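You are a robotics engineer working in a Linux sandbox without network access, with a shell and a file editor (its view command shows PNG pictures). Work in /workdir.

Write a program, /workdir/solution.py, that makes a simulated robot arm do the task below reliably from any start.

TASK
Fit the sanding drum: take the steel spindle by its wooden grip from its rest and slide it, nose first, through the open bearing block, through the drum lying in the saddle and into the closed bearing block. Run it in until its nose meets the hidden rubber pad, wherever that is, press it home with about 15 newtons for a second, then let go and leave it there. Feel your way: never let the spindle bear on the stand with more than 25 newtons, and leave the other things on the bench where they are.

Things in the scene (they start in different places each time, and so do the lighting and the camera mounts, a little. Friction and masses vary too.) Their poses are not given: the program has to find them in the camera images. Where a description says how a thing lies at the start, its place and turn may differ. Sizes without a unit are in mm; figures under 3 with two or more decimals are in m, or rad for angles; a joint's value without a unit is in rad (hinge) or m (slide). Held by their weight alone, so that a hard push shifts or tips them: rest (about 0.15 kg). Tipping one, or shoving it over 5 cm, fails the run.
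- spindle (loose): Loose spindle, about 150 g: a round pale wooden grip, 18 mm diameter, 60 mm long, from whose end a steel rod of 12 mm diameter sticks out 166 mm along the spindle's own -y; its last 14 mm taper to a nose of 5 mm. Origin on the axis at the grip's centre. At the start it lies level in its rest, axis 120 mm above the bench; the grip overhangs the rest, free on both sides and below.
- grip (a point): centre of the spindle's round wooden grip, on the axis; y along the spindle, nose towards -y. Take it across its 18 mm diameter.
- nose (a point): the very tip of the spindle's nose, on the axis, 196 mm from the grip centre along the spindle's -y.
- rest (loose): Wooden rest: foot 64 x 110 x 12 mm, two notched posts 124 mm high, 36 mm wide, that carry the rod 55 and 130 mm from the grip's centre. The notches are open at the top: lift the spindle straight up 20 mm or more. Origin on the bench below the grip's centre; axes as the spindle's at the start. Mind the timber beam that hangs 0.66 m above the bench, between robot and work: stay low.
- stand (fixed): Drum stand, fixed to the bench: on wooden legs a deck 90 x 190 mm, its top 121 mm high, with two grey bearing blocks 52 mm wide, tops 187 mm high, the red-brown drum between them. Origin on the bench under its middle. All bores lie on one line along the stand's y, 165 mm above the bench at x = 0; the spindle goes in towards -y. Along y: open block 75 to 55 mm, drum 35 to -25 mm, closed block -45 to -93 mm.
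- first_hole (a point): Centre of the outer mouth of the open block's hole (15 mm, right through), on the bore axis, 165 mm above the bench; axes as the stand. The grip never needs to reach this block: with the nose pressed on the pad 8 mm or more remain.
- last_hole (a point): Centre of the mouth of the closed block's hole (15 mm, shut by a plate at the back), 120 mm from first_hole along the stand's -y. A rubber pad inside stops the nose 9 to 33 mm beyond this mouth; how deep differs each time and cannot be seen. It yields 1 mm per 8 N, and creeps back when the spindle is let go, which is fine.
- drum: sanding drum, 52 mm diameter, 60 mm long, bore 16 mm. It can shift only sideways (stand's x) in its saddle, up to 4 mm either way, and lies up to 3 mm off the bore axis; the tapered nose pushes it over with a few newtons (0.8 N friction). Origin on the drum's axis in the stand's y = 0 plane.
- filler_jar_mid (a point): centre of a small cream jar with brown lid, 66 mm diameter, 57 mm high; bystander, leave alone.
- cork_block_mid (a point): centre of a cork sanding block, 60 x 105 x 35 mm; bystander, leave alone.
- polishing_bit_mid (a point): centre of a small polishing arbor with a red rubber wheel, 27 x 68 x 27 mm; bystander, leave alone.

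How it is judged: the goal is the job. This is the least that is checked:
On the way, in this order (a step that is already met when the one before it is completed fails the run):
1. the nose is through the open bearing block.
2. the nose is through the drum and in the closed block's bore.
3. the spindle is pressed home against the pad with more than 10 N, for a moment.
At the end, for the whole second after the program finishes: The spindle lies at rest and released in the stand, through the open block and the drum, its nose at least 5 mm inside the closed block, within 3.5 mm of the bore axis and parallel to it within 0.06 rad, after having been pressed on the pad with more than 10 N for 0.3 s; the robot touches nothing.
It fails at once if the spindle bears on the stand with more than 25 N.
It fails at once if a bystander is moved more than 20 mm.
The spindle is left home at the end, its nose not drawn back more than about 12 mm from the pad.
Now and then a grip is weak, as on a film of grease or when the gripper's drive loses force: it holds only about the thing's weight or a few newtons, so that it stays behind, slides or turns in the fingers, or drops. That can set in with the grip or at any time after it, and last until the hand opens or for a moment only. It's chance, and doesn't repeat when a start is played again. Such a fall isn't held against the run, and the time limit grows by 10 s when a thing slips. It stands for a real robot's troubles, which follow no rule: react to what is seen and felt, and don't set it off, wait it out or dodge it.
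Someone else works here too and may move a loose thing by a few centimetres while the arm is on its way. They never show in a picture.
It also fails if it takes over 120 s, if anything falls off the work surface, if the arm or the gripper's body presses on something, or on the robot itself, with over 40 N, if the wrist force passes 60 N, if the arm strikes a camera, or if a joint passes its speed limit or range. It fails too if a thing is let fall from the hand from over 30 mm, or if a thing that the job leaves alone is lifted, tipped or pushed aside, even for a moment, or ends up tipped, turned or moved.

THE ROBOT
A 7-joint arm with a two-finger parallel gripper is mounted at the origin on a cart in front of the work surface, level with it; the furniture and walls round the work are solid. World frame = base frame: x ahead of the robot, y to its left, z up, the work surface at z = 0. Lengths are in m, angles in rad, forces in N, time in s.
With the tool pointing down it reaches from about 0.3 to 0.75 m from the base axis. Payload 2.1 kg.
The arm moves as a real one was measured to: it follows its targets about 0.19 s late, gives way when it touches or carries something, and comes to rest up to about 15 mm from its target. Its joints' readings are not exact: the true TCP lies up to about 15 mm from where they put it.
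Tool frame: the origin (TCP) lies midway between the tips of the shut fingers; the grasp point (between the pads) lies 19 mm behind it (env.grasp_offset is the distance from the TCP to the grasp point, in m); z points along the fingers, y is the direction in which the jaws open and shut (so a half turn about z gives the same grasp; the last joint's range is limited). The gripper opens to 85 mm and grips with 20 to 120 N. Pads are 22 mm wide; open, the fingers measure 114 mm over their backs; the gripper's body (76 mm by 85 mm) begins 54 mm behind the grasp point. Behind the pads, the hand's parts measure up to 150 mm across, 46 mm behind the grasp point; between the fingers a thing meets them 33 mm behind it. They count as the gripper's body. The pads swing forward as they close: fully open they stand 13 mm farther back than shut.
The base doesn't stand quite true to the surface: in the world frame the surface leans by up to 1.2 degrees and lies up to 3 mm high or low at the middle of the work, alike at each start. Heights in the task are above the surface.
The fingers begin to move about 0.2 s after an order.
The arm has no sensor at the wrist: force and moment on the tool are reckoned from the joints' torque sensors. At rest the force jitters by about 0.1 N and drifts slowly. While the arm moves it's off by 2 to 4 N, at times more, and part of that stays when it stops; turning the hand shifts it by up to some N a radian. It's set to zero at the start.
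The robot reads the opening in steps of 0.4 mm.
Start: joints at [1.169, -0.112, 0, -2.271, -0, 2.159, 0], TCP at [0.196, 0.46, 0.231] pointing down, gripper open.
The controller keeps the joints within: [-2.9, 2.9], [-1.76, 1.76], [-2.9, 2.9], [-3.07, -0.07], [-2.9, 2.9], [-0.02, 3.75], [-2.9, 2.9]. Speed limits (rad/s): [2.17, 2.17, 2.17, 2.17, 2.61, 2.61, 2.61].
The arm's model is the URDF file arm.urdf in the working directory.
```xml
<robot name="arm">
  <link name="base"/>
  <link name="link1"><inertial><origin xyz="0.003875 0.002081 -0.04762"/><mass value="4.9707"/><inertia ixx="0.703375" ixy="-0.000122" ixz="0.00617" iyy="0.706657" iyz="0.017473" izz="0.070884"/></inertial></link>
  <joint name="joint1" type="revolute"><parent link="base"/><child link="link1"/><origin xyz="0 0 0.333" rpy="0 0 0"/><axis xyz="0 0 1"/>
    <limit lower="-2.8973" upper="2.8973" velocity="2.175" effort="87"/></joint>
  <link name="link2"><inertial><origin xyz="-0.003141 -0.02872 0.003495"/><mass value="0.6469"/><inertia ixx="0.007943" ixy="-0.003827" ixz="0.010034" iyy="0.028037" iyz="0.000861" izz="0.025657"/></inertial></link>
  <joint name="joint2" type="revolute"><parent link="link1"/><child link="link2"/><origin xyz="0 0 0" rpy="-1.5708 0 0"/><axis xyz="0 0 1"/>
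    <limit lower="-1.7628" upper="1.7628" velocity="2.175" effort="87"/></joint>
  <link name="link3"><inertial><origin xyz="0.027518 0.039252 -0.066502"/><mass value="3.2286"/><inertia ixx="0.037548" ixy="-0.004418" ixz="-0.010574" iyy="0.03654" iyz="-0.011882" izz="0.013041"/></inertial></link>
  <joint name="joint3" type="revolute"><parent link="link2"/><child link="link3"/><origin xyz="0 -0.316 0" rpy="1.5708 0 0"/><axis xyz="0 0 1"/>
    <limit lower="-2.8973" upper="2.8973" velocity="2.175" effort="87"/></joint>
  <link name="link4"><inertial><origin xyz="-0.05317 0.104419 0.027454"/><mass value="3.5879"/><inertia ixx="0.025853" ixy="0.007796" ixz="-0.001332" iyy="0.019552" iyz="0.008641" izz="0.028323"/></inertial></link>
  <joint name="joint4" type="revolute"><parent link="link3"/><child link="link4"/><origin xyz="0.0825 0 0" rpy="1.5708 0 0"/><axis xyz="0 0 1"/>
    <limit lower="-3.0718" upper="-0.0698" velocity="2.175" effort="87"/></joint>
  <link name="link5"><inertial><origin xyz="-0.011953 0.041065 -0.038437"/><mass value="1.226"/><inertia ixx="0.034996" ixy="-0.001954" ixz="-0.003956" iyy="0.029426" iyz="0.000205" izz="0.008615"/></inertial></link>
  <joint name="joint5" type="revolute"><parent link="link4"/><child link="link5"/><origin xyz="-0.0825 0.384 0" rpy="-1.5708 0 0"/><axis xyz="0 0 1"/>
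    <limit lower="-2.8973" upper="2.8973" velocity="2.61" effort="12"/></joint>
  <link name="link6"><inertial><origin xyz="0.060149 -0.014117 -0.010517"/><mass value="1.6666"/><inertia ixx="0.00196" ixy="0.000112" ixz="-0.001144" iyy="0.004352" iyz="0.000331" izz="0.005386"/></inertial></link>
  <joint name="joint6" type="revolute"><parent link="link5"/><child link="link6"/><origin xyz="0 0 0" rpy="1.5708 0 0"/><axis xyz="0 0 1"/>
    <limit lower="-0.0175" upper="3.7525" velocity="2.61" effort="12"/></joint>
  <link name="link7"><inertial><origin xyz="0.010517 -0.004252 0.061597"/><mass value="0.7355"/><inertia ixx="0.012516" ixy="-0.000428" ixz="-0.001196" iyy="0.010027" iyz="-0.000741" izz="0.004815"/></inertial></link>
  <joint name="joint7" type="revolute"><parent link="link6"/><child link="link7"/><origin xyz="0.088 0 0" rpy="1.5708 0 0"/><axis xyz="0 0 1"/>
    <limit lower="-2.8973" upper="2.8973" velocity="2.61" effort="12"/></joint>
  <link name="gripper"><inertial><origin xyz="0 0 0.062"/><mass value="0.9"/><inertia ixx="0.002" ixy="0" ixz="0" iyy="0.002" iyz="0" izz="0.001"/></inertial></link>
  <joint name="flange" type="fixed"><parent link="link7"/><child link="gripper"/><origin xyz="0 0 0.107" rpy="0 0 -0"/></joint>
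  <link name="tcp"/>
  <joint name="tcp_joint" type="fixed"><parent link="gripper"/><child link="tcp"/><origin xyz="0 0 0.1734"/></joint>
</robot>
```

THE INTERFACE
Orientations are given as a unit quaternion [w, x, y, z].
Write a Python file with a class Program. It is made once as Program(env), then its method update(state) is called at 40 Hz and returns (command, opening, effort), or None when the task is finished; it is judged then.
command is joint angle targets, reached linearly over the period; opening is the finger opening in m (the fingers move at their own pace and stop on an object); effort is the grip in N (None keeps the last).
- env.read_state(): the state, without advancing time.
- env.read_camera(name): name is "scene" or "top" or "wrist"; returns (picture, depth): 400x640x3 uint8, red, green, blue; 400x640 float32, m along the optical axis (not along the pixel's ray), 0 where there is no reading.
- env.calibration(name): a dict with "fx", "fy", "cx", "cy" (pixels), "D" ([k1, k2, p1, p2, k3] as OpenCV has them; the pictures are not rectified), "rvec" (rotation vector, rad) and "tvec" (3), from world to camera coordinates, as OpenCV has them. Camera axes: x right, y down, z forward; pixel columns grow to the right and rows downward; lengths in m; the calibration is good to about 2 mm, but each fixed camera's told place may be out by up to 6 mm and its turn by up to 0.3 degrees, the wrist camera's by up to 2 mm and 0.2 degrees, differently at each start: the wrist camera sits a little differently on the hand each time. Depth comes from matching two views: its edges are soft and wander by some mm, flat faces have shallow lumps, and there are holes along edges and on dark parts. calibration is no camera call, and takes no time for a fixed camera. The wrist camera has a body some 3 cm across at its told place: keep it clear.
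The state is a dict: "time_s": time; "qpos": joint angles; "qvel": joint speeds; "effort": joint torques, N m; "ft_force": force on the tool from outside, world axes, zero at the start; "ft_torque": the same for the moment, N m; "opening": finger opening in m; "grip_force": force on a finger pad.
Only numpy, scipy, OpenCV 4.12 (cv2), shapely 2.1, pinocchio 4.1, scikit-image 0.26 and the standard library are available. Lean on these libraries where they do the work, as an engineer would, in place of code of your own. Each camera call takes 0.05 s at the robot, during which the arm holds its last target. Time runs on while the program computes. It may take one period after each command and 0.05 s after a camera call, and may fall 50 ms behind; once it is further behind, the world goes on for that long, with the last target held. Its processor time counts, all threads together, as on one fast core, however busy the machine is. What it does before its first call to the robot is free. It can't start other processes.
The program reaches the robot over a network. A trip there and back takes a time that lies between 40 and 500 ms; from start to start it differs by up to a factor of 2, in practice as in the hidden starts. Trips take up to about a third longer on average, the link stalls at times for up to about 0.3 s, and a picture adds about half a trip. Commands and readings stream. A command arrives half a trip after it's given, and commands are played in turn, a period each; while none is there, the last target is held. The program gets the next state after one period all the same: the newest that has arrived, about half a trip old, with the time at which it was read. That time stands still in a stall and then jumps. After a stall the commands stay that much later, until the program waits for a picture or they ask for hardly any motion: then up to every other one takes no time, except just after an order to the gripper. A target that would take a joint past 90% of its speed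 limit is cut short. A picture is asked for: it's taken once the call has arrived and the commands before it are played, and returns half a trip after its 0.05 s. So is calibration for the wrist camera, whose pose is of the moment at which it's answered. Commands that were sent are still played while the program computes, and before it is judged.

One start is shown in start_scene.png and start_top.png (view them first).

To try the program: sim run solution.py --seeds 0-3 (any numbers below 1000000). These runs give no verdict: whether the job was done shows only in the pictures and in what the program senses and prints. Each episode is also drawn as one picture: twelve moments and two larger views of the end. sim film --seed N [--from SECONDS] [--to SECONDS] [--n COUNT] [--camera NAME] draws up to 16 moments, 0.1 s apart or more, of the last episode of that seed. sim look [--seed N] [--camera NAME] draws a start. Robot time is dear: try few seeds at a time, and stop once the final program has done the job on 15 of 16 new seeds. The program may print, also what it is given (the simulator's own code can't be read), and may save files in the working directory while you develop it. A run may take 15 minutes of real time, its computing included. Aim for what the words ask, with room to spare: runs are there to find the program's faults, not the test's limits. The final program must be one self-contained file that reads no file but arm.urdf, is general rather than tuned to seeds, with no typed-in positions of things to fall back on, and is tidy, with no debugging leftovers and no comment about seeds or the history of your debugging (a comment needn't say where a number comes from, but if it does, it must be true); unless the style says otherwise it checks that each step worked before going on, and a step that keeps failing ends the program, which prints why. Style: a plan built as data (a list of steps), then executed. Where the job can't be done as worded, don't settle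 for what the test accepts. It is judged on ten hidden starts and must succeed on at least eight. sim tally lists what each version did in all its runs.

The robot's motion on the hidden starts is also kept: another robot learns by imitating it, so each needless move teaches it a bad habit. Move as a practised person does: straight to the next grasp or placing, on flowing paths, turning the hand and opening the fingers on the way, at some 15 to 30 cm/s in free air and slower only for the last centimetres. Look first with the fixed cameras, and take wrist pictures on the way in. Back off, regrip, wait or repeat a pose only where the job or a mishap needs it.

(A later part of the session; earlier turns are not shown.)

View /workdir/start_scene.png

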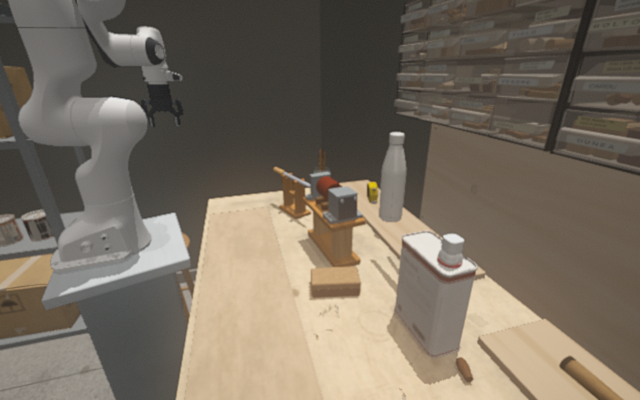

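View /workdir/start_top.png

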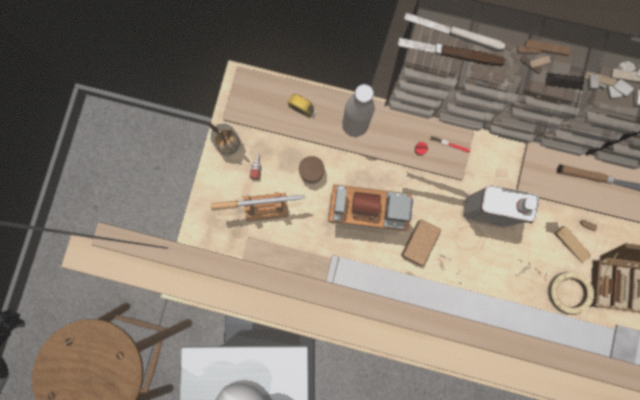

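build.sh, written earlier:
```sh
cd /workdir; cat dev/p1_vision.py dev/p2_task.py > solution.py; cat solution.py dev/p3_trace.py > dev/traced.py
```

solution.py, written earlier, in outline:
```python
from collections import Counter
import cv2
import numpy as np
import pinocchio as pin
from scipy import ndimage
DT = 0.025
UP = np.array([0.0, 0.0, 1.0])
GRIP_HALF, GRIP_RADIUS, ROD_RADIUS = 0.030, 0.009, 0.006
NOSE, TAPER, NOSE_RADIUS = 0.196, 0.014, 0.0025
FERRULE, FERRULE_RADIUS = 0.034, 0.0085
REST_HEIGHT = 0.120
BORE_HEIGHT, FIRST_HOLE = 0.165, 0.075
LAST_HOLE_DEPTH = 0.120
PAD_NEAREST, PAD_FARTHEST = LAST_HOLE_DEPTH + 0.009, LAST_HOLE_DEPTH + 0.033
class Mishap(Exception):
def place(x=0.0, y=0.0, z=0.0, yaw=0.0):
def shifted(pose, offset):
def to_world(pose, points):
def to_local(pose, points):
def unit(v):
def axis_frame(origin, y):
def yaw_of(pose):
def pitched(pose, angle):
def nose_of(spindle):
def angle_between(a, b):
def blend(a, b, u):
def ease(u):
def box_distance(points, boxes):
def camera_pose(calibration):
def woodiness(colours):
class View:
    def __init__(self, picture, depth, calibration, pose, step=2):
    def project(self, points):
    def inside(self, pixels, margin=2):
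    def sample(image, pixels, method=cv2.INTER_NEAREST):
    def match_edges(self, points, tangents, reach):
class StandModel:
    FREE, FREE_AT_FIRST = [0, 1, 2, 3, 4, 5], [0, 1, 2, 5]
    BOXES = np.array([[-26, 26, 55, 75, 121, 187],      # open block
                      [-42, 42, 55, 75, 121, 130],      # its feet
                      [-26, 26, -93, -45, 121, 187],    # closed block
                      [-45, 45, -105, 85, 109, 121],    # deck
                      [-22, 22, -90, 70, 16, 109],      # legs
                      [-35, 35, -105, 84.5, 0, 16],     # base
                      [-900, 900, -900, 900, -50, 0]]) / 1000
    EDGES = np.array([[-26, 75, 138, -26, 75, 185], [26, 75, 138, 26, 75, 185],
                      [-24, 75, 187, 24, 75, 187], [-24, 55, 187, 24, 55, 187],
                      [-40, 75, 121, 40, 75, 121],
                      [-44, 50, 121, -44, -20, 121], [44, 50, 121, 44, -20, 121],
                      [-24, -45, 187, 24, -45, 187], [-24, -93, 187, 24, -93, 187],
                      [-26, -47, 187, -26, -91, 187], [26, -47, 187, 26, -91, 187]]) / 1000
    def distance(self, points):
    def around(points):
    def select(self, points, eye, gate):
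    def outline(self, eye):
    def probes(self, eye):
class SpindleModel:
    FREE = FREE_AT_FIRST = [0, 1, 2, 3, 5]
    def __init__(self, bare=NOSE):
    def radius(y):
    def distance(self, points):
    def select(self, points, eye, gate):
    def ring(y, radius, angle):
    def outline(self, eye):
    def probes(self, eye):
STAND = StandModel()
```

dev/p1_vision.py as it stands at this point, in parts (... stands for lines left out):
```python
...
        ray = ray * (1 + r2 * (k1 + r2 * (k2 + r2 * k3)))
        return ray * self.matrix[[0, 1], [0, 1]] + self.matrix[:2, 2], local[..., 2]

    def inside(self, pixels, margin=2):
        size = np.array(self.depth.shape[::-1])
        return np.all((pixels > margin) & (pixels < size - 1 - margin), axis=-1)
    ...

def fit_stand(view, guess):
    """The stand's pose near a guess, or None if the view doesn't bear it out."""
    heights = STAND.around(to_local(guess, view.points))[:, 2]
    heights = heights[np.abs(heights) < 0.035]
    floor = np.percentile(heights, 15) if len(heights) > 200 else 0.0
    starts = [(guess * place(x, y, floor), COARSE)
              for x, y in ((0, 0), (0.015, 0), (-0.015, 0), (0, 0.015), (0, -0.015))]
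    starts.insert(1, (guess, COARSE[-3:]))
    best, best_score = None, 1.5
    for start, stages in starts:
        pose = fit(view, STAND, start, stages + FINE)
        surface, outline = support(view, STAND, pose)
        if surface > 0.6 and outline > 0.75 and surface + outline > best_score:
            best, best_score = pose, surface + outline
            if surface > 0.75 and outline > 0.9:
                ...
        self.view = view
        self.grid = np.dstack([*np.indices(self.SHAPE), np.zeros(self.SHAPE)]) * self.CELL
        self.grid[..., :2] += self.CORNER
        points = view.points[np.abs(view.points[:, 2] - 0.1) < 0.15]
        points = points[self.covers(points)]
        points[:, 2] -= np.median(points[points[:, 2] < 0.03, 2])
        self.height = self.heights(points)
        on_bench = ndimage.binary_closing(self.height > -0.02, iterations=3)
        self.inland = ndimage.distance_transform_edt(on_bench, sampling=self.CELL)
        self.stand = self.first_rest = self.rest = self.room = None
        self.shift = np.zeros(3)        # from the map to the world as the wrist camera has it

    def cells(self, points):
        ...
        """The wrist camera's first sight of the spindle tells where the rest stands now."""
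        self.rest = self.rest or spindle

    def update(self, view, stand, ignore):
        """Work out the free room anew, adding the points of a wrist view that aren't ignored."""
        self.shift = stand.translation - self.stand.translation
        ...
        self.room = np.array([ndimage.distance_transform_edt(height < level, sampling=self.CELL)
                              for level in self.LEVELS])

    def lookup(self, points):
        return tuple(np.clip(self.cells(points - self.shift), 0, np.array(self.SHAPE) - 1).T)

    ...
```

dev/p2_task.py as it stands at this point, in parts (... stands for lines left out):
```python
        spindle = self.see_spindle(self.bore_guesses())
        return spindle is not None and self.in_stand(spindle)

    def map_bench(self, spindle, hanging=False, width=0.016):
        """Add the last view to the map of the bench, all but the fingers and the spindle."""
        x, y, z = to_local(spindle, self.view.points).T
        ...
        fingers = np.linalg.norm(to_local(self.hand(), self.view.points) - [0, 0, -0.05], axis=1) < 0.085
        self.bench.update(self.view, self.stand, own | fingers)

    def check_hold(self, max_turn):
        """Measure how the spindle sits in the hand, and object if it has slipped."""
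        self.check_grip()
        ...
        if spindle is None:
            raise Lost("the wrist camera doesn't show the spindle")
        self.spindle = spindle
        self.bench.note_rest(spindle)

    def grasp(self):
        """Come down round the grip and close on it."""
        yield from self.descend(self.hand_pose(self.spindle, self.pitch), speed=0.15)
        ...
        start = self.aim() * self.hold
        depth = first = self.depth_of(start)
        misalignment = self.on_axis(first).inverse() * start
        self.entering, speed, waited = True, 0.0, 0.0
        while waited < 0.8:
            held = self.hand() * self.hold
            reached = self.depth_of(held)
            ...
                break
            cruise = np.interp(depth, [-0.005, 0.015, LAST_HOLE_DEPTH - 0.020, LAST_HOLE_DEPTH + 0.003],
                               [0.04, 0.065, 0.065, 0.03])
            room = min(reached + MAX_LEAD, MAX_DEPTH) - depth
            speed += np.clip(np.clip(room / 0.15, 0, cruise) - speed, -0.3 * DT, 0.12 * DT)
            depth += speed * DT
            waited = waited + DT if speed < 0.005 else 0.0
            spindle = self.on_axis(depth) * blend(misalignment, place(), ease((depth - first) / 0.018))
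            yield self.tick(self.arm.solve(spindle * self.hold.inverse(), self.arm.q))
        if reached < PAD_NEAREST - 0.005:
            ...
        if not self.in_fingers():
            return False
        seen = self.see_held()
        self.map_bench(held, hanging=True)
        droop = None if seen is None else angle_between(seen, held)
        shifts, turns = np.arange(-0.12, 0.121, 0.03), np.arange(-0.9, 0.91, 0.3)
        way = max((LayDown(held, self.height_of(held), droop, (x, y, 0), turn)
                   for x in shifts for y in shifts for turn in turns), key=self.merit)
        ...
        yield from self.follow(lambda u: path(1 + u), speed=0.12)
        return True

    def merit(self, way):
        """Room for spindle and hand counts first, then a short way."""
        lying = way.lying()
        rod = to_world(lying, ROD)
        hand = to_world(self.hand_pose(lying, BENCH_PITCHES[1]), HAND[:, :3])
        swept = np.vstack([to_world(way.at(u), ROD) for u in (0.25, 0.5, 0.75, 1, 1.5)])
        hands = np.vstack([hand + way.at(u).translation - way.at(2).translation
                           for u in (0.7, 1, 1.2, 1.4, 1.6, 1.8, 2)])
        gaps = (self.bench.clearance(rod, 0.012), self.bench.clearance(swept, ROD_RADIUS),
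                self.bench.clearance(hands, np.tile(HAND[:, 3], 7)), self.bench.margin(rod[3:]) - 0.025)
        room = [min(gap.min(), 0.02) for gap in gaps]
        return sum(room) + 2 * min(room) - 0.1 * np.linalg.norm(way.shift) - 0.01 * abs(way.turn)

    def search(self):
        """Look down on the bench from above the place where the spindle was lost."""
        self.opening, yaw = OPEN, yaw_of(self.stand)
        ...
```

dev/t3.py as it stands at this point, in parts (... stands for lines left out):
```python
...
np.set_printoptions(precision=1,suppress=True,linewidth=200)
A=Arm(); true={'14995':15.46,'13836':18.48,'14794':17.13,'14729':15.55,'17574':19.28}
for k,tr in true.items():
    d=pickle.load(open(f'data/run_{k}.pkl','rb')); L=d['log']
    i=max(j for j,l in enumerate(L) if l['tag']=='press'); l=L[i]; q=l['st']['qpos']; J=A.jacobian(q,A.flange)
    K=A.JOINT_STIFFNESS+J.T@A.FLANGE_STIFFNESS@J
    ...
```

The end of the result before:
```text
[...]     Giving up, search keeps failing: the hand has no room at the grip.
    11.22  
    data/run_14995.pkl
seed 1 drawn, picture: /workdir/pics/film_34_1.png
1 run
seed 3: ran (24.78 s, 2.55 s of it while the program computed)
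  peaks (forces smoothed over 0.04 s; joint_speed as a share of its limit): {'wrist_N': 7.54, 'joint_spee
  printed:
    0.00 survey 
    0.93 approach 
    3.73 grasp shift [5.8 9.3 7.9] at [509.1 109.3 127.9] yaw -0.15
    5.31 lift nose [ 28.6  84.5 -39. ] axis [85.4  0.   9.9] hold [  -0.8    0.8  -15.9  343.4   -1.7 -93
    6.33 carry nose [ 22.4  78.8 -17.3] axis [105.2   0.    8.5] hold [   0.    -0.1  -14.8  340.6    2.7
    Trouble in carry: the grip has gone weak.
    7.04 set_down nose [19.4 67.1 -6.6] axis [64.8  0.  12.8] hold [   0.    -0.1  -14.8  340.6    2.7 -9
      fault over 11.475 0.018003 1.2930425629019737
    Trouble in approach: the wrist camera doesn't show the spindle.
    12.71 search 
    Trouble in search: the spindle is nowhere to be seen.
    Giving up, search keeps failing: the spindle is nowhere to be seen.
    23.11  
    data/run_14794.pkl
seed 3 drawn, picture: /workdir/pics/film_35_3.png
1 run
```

```bash
cd /workdir; python dev/show.py 15725 | head -3; cp pics/w.png pics/w0.png; python dev/show.py 14794; sim film --seed 3 --from 7.2 --to 14 --n 12 --camera top
```

View /workdir/pics/w.png

View /workdir/pics/film_34_1.png

View /workdir/pics/film_35_3.png

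```text
approach 3.5583 stand [ 447.2 -258.5   -2.4] [  15.7   -6.4 -122.6] 1.00 0.79 sp 0.93 0.97 grip [-28.2 380.2 119.1] nose [ 59.3 204.9 119.5]
lift 6.2417 stand [ 443.7 -260.8   -2.7] [  12.2   -6.4 -138.1] 1.00 0.73 sp 0.98 0.81 grip [-32.9 380.5 151.2] nose [ 56.6 206.1 150. ]
carry 8.1583 stand [ 445.2 -261.9    0.5] [   9.3   -3.8 -127.6] 1.00 0.87 sp 0.94 0.96 grip [ -2.5 291.2 162. ] nose [-10.8  95.4 163.9]
approach 3.725 stand [ 453.8 -234.1    5. ] [  9.3 -18.7 -41.1] 1.00 0.99 sp 0.98 1.00 grip [ 43.5 346.5 118.9] nose [ 22.7 151.6 119.2]
lift 6.3333 stand [ 449.7 -236.     5.2] [  6.7 -11.2 -47.7] 1.00 0.98 sp 0.93 0.99 grip [ 42.9 348.8 149.2] nose [ 22.4 153.8 147.7]
set_down 7.6 stand [ 451.1 -231.7    2.6] [ 10.9 -13.4 -39.9] 1.00 0.96
set_down 12.7083 stand [ 449.9 -236.     1.6] [ 18.6 -20.1 -47.2] 0.00 0.00
search 14.65 stand [ 451.6 -237.1    7.4] [  3.  -16.6  -6.5] 0.33 0.00
search 16.1833 stand [ 449.8 -235.6    8.9] [ 11.7 -32.7 -47.3] 0.00 0.00
search 18.05 stand [ 407.9 -234.4   24.3] [-33.   37.5 -11.8] 0.00 0.00
search 19.75 stand [ 445.8 -240.7    6.6] [ -0.2 -16.4 -63. ] 0.33 0.00
search 21.2667 stand [ 449.8 -235.7    9. ] [ 13.5 -32.8 -47.6] 0.00 0.00
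search 23.1083 stand [ 408.9 -234.1   28.7] [-68.8  74.6  -1.3] 0.00 0.00
picture: /workdir/pics/part_4_3.png
```

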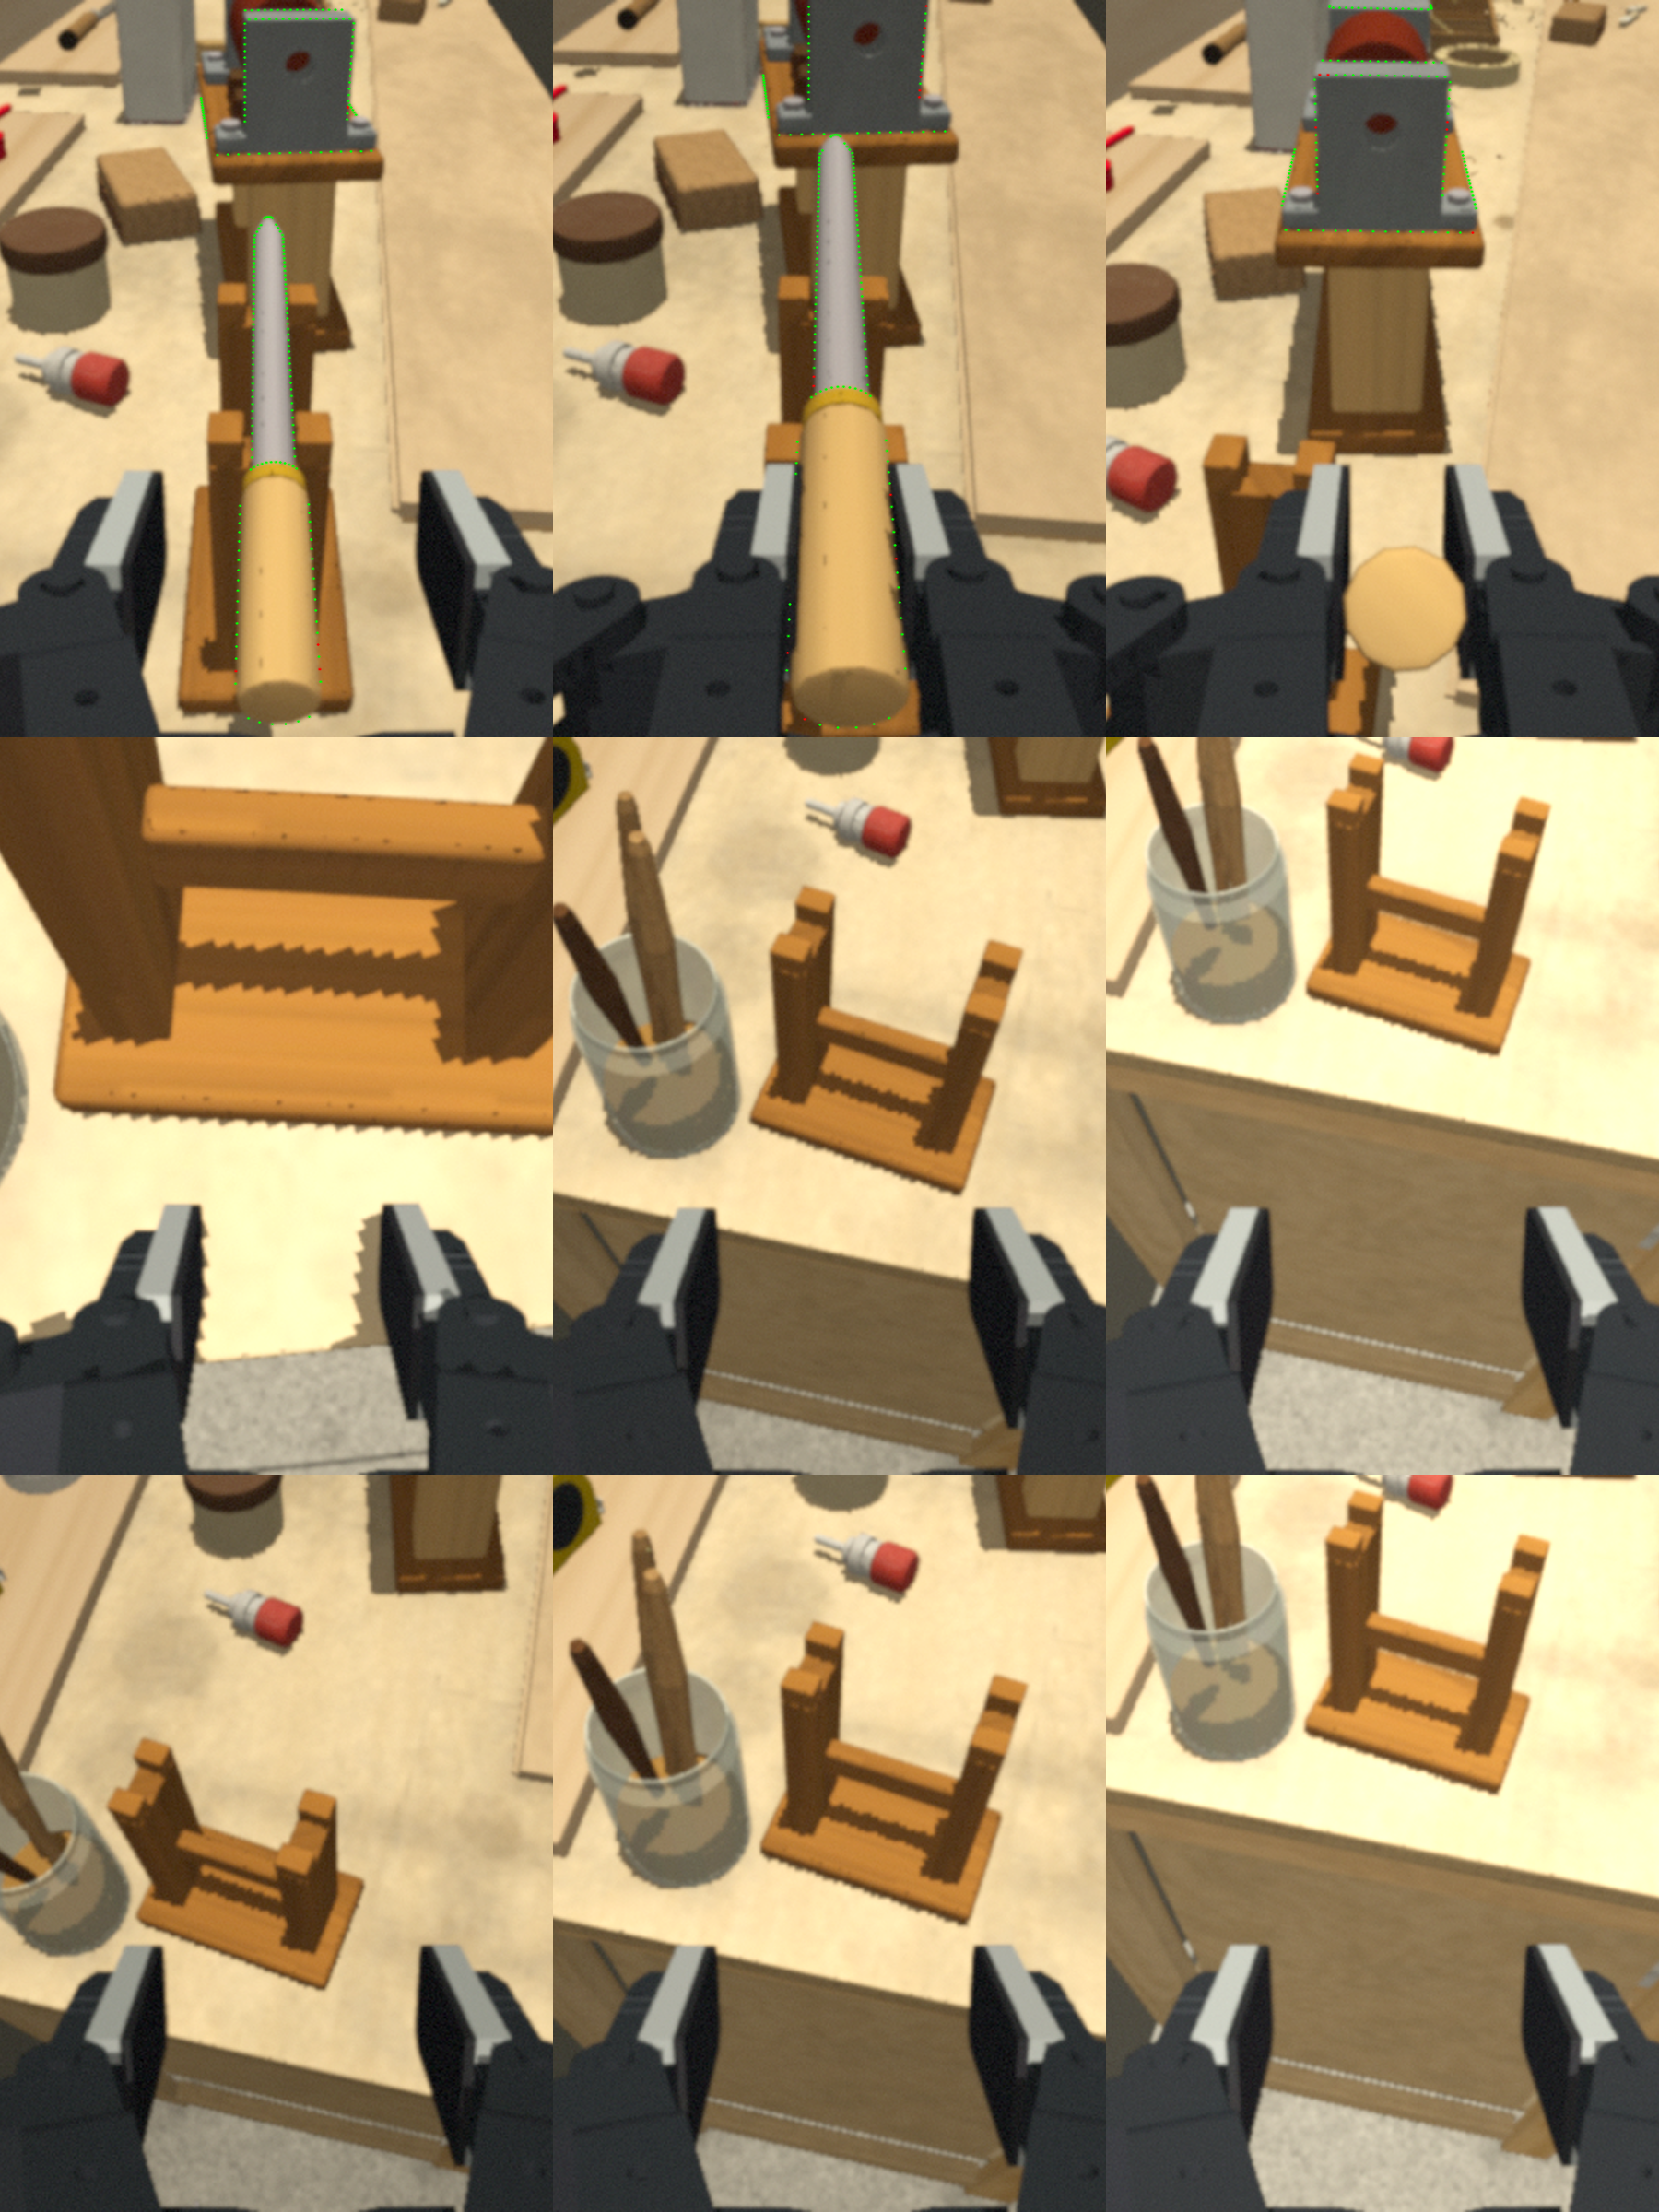

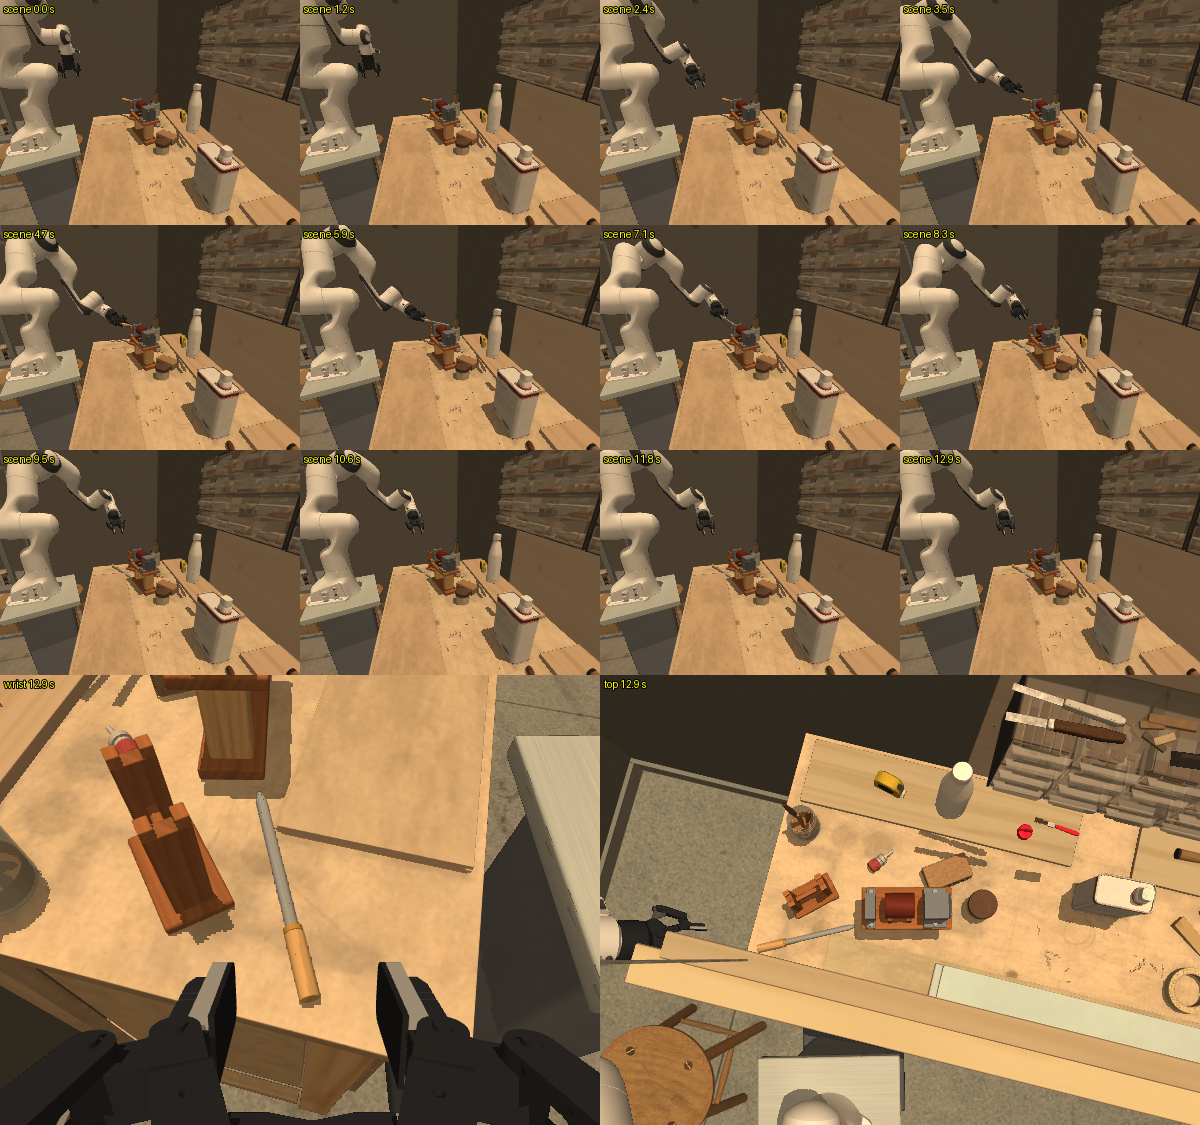

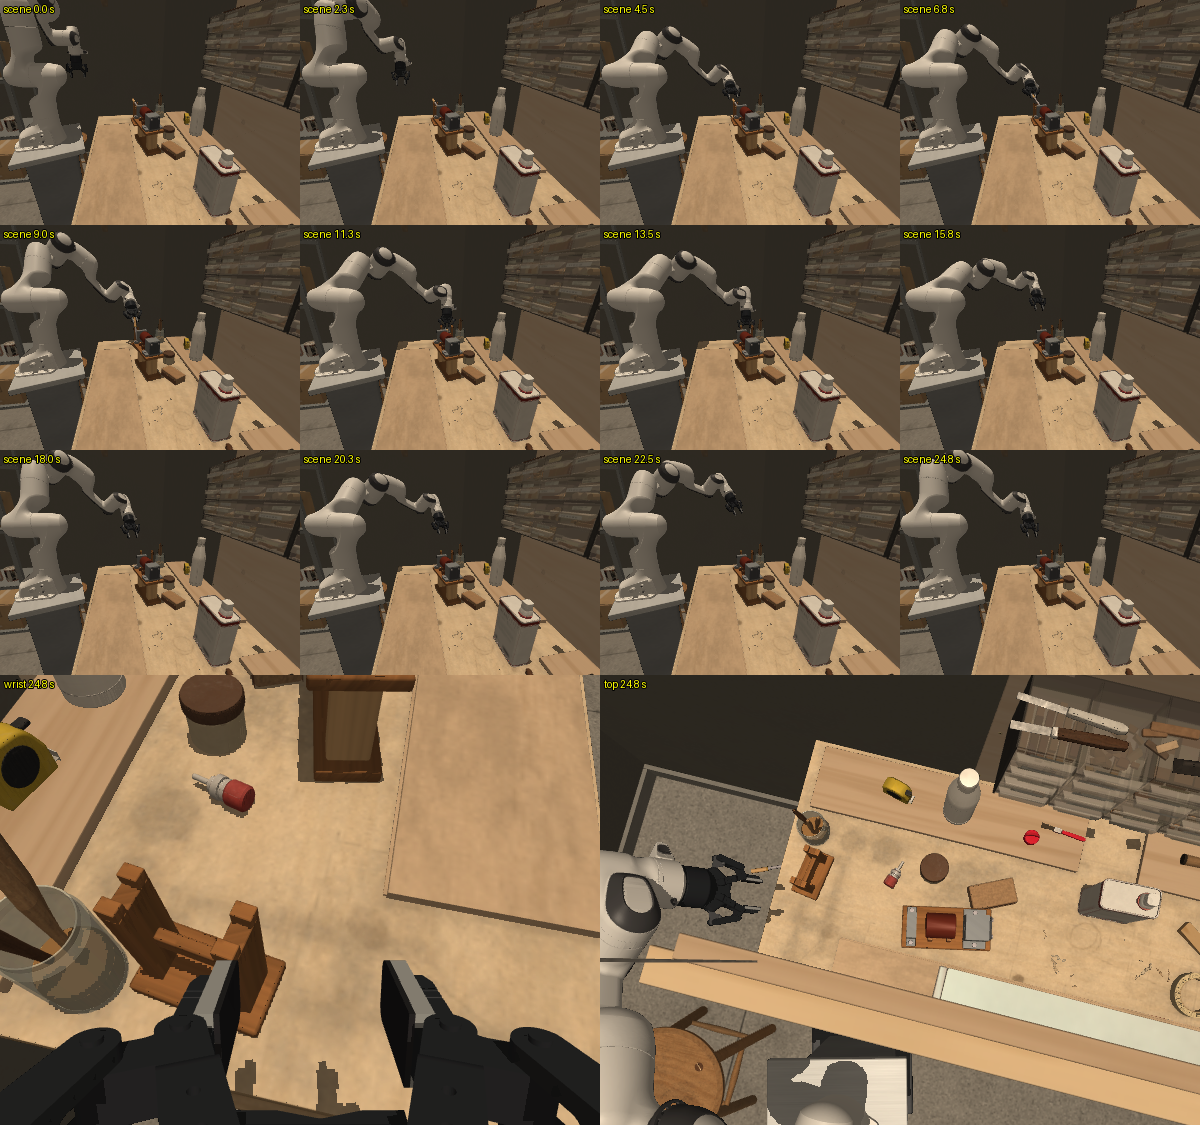

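```bash
cd /workdir; python - <<'E'
def sub(s,a,b):
    assert s.count(a)==1,(s.count(a),a); return s.replace(a,b)
s=open('dev/p1_vision.py').read()
s=sub(s,"best, best_score = None, 1.5","best, best_score = None, 1.62")
s=sub(s,"if surface > 0.6 and outline > 0.75 and surface + outline > best_score:","if surface + outline > best_score:")
s=sub(s,'''    heights = STAND.around(to_local(guess, view.points))[:, 2]
''','''    if view.inside(view.project(to_world(guess, STAND.probes(None)))[0]).sum() < 12:
        return None
    heights = STAND.around(to_local(guess, view.points))[:, 2]
''')
s=sub(s,'''    def inside(self, pixels, margin=2):''','''    def smeared(self, pixels, jump):
        """Which points have, within some pixels, something nearer by more than a jump."""
        nearest = cv2.erode(self.nearest, np.ones((2 * pixels - 1,) * 2))
        return self.ranges - nearest[self.rows, self.columns] > jump

    def inside(self, pixels, margin=2):''')
s=sub(s,"        points = view.points[np.abs(view.points[:, 2] - 0.1) < 0.15]\n","        points = view.points[(np.abs(view.points[:, 2] - 0.1) < 0.15) & ~view.smeared(6, 0.25)]\n")
s=sub(s,'''        on_bench = ndimage.binary_closing(self.height > -0.02, iterations=3)
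        self.inland = ndimage.distance_transform_edt(on_bench, sampling=self.CELL)
        self.stand = self.first_rest = self.rest = self.room = None
''','''        self.stand = self.first_rest = self.rest = self.room = self.inland = None
''')
a=s.index("    def update(self, view, stand, ignore):"); b=s.index("    def lookup(")
s=s[:a]+'''    def update(self, stand, points):
        """Work out the free room anew, adding points from the wrist camera."""
        self.shift = stand.translation - self.stand.translation
        points = np.c_[points[:, :2] - self.shift[:2], to_local(stand, points)[:, 2]]
        height = np.maximum(np.where(self.under(self.first_rest, 0.08, -0.215, 0.05),
                                     np.minimum(self.height, 0), self.height),
                            ndimage.median_filter(self.heights(points[self.covers(points)]), 3))
        rest = shifted(self.rest or self.first_rest, -self.shift)
        for strip, top in (((0.064, -0.148, -0.037), 0.013), ((0.036, -0.136, -0.049), 0.124)):
            height = np.maximum(height, np.where(self.under(rest, *strip), top, -1))
        self.room = np.array([ndimage.distance_transform_edt(height < level, sampling=self.CELL)
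                              for level in self.LEVELS])
        on_bench = ndimage.binary_closing(height > -0.02, iterations=4)
        self.inland = ndimage.distance_transform_edt(on_bench, sampling=self.CELL)

'''+s[b:]
open('dev/p1_vision.py','w').write(s)

s=open('dev/p2_task.py').read()
a=s.index("    def map_bench("); b=s.index("    def check_hold(")
s=s[:a]+'''    def map_bench(self, spindle):
        """Update the map from the last view, leaving out the fingers and the spindle, hanging or not."""
        x, y, z = to_local(spindle, self.view.points).T
        own = (np.abs(x) < 0.016) & (y > -NOSE - 0.016) & (y < GRIP_HALF + 0.016) & (z < 0.016)
        own &= to_local(self.stand, self.view.points)[:, 2] > 0.005
        own |= np.linalg.norm(to_local(self.hand(), self.view.points) - [0, 0, -0.05], axis=1) < 0.085
        self.bench.update(self.stand, self.view.points[~own & ~self.view.smeared(5, 0.025)])

'''+s[b:]
s=sub(s,"self.map_bench(held, hanging=True)","self.map_bench(held)")
a=s.index("    def merit("); b=s.index("    def search(")
s=s[:a]+'''    def merit(self, way):
        """Room for spindle and hand all along the way counts first, then a short way."""
        lying = way.lying()
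        rod = to_world(lying, ROD)
        hand = to_world(self.hand_pose(lying, BENCH_PITCHES[1]), HAND[:, :3]) - way.at(2).translation
        poses = [way.at(u) for u in (0.2, 0.4, 0.6, 0.8, 1, 1.25, 1.5, 1.75, 2)]
        gaps = [self.bench.clearance(rod, 0.012), self.bench.margin(rod[4:]) - 0.02]
        gaps += [self.bench.clearance(to_world(pose, ROD), ROD_RADIUS) for pose in poses[:-2]]
        gaps += [self.bench.clearance(hand + pose.translation, HAND[:, 3]) for pose in poses[3:]]
        room = np.minimum([gap.min() for gap in gaps], 0.015)
        return (room.sum() + 2 * room[:2].sum() - 0.02 * (room < 0).sum()
                - 0.1 * np.linalg.norm(way.shift) - 0.01 * abs(way.turn))

'''+s[b:]
s=sub(s,"shifts, turns = np.arange(-0.12, 0.121, 0.03), np.arange(-0.9, 0.91, 0.3)","shifts, turns = np.arange(-0.1, 0.101, 0.025), np.arange(-0.9, 0.91, 0.3)")
s=sub(s,"        self.bench.note_rest(spindle)\n","        self.bench.note_rest(spindle)\n        self.see_stand()\n")
# time-based lining up that is finished before the mouth
s=sub(s,"        self.entering, speed, waited = True, 0.0, 0.0\n","        self.entering, speed, waited, lined_up = True, 0.0, 0.0, 0.0\n")
s=sub(s,'''            room = min(reached + MAX_LEAD, MAX_DEPTH) - depth
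''','''            lined_up += DT / 0.55
            room = min(reached + MAX_LEAD, MAX_DEPTH if lined_up > 1 else max(first, -0.005)) - depth
''')
s=sub(s,"waited = waited + DT if speed < 0.005 else 0.0","waited = waited + DT if speed < 0.005 and lined_up > 1 else 0.0")
s=sub(s,"ease((depth - first) / 0.018))","ease(lined_up))")
open('dev/p2_task.py','w').write(s)
E
sh dev/build.sh; cat > dev/t6.py <<'E'
import sys,pickle,glob,time; sys.path.insert(0,'dev'); sys.path.insert(0,'.')
from solution import *
class Env: grasp_offset=.0187
runs={0:'14314',1:'14995',2:'13836',3:'14794',4:'14682',5:'14729',6:'17574',7:'17197'}
ims=[]
for seed,k in runs.items():
  top=pickle.load(open(f'data/s{seed}.pkl','rb'))['top']; P=pickle.load(open(f'data/run_{k}.pkl','rb'))['pics']
  j=Job(Env()); j.bench=BenchMap(View(*top,camera_pose(top[2]),1)); j.stand=j.bench.find_stand(); j.bench.find_spindle()
  V=lambda p: View(p['picture'],p['depth'],p['lens'],pin.SE3(p['pose']))
  j.view=V(P[0]); j.see_stand(); j.bench.note_rest(j.see_spindle(spindle_guesses(j.view,abs(j.view.points[:,2]-.125)<.03)))
  p=P[min(2,len(P)-1)]; j.view=V(p); j.see_stand(); j.hand=lambda: pin.SE3(p['hand']); held=j.hand()*pin.SE3(p['hold'])
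  t=time.time(); j.map_bench(held)
  shifts, turns = np.arange(-0.1, 0.101, 0.025), np.arange(-0.9, 0.91, 0.3)
  way=max((LayDown(held,j.height_of(held),None,(x,y,0),t) for x in shifts for y in shifts for t in turns),key=j.merit)
  print(seed,way.shift.round(3),round(way.turn,2),'merit %.3f of %.3f'%(j.merit(way),.015*19),'%.1fs'%(time.time()-t))
  B=j.bench; H=(B.room==0).sum(0); im=cv2.applyColorMap(np.uint8(H*10),cv2.COLORMAP_TURBO); im[H==0]=230; im[(B.inland==0)&(H==0)]=120
  im=cv2.resize(im,None,fx=4,fy=4,interpolation=cv2.INTER_NEAREST)
  px=lambda q: tuple(int(v) for v in (((q-B.shift)[:2]-B.CORNER)/B.CELL*4+2)[::-1])
  for u,c in ((0,(0,0,255)),(1,(0,160,0)),(2,(0,0,0))): T=way.at(u); cv2.line(im,px(T.translation),px(nose_of(T)),c,3); cv2.circle(im,px(T.translation),8,c,-1)
  for c,r in zip(to_world(j.hand_pose(way.lying(),BENCH_PITCHES[1]),HAND[:7,:3]),HAND[:7,3]): cv2.circle(im,px(c),int(r*1000),(0,0,0),1)
  if seed in (1,6):
    p=P[3]; j.view=V(p); j.hand=lambda: pin.SE3(p['hand']); loc=to_local(j.stand,j.view.points)
    j.spindle=j.see_spindle(spindle_guesses(j.view,(STAND.distance(loc)>.004)&(loc[:,2]<.18)&(j.view.ranges>.17)))
    try: print('   pitch',j.choose_pitch())
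    except Mishap as e: print('   ',e)
  ims.append(im[::-1,::-1][:,:640])
cv2.imwrite('pics/w.png',np.vstack([np.hstack(ims[i:i+2]) for i in range(0,8,2)]))
E
OMP_NUM_THREADS=1 python dev/t6.py
```

View /workdir/pics/w.png

```text
0 [-0.05  -0.025  0.   ] -0.6 merit 0.227 of 0.285 0.8s
1 [-0.025 -0.05   0.   ] 0.3 merit 0.177 of 0.285 0.8s
Traceback (most recent call last):
  File "/workdir/dev/t6.py", line 24, in <module>
    try: print('   pitch',j.choose_pitch())
                          ~~~~~~~~~~~~~~^^
  File "/workdir/solution.py", line 884, in choose_pitch
    if self.height_of(self.spindle) > 0.09:
       ~~~~~~~~~~~~~~^^^^^^^^^^^^^^
  File "/workdir/solution.py", line 747, in height_of
    return to_local(self.stand, pose.translation)[2]
                                ^^^^^^^^^^^^^^^^
AttributeError: 'NoneType' object has no attribute 'translation'
```

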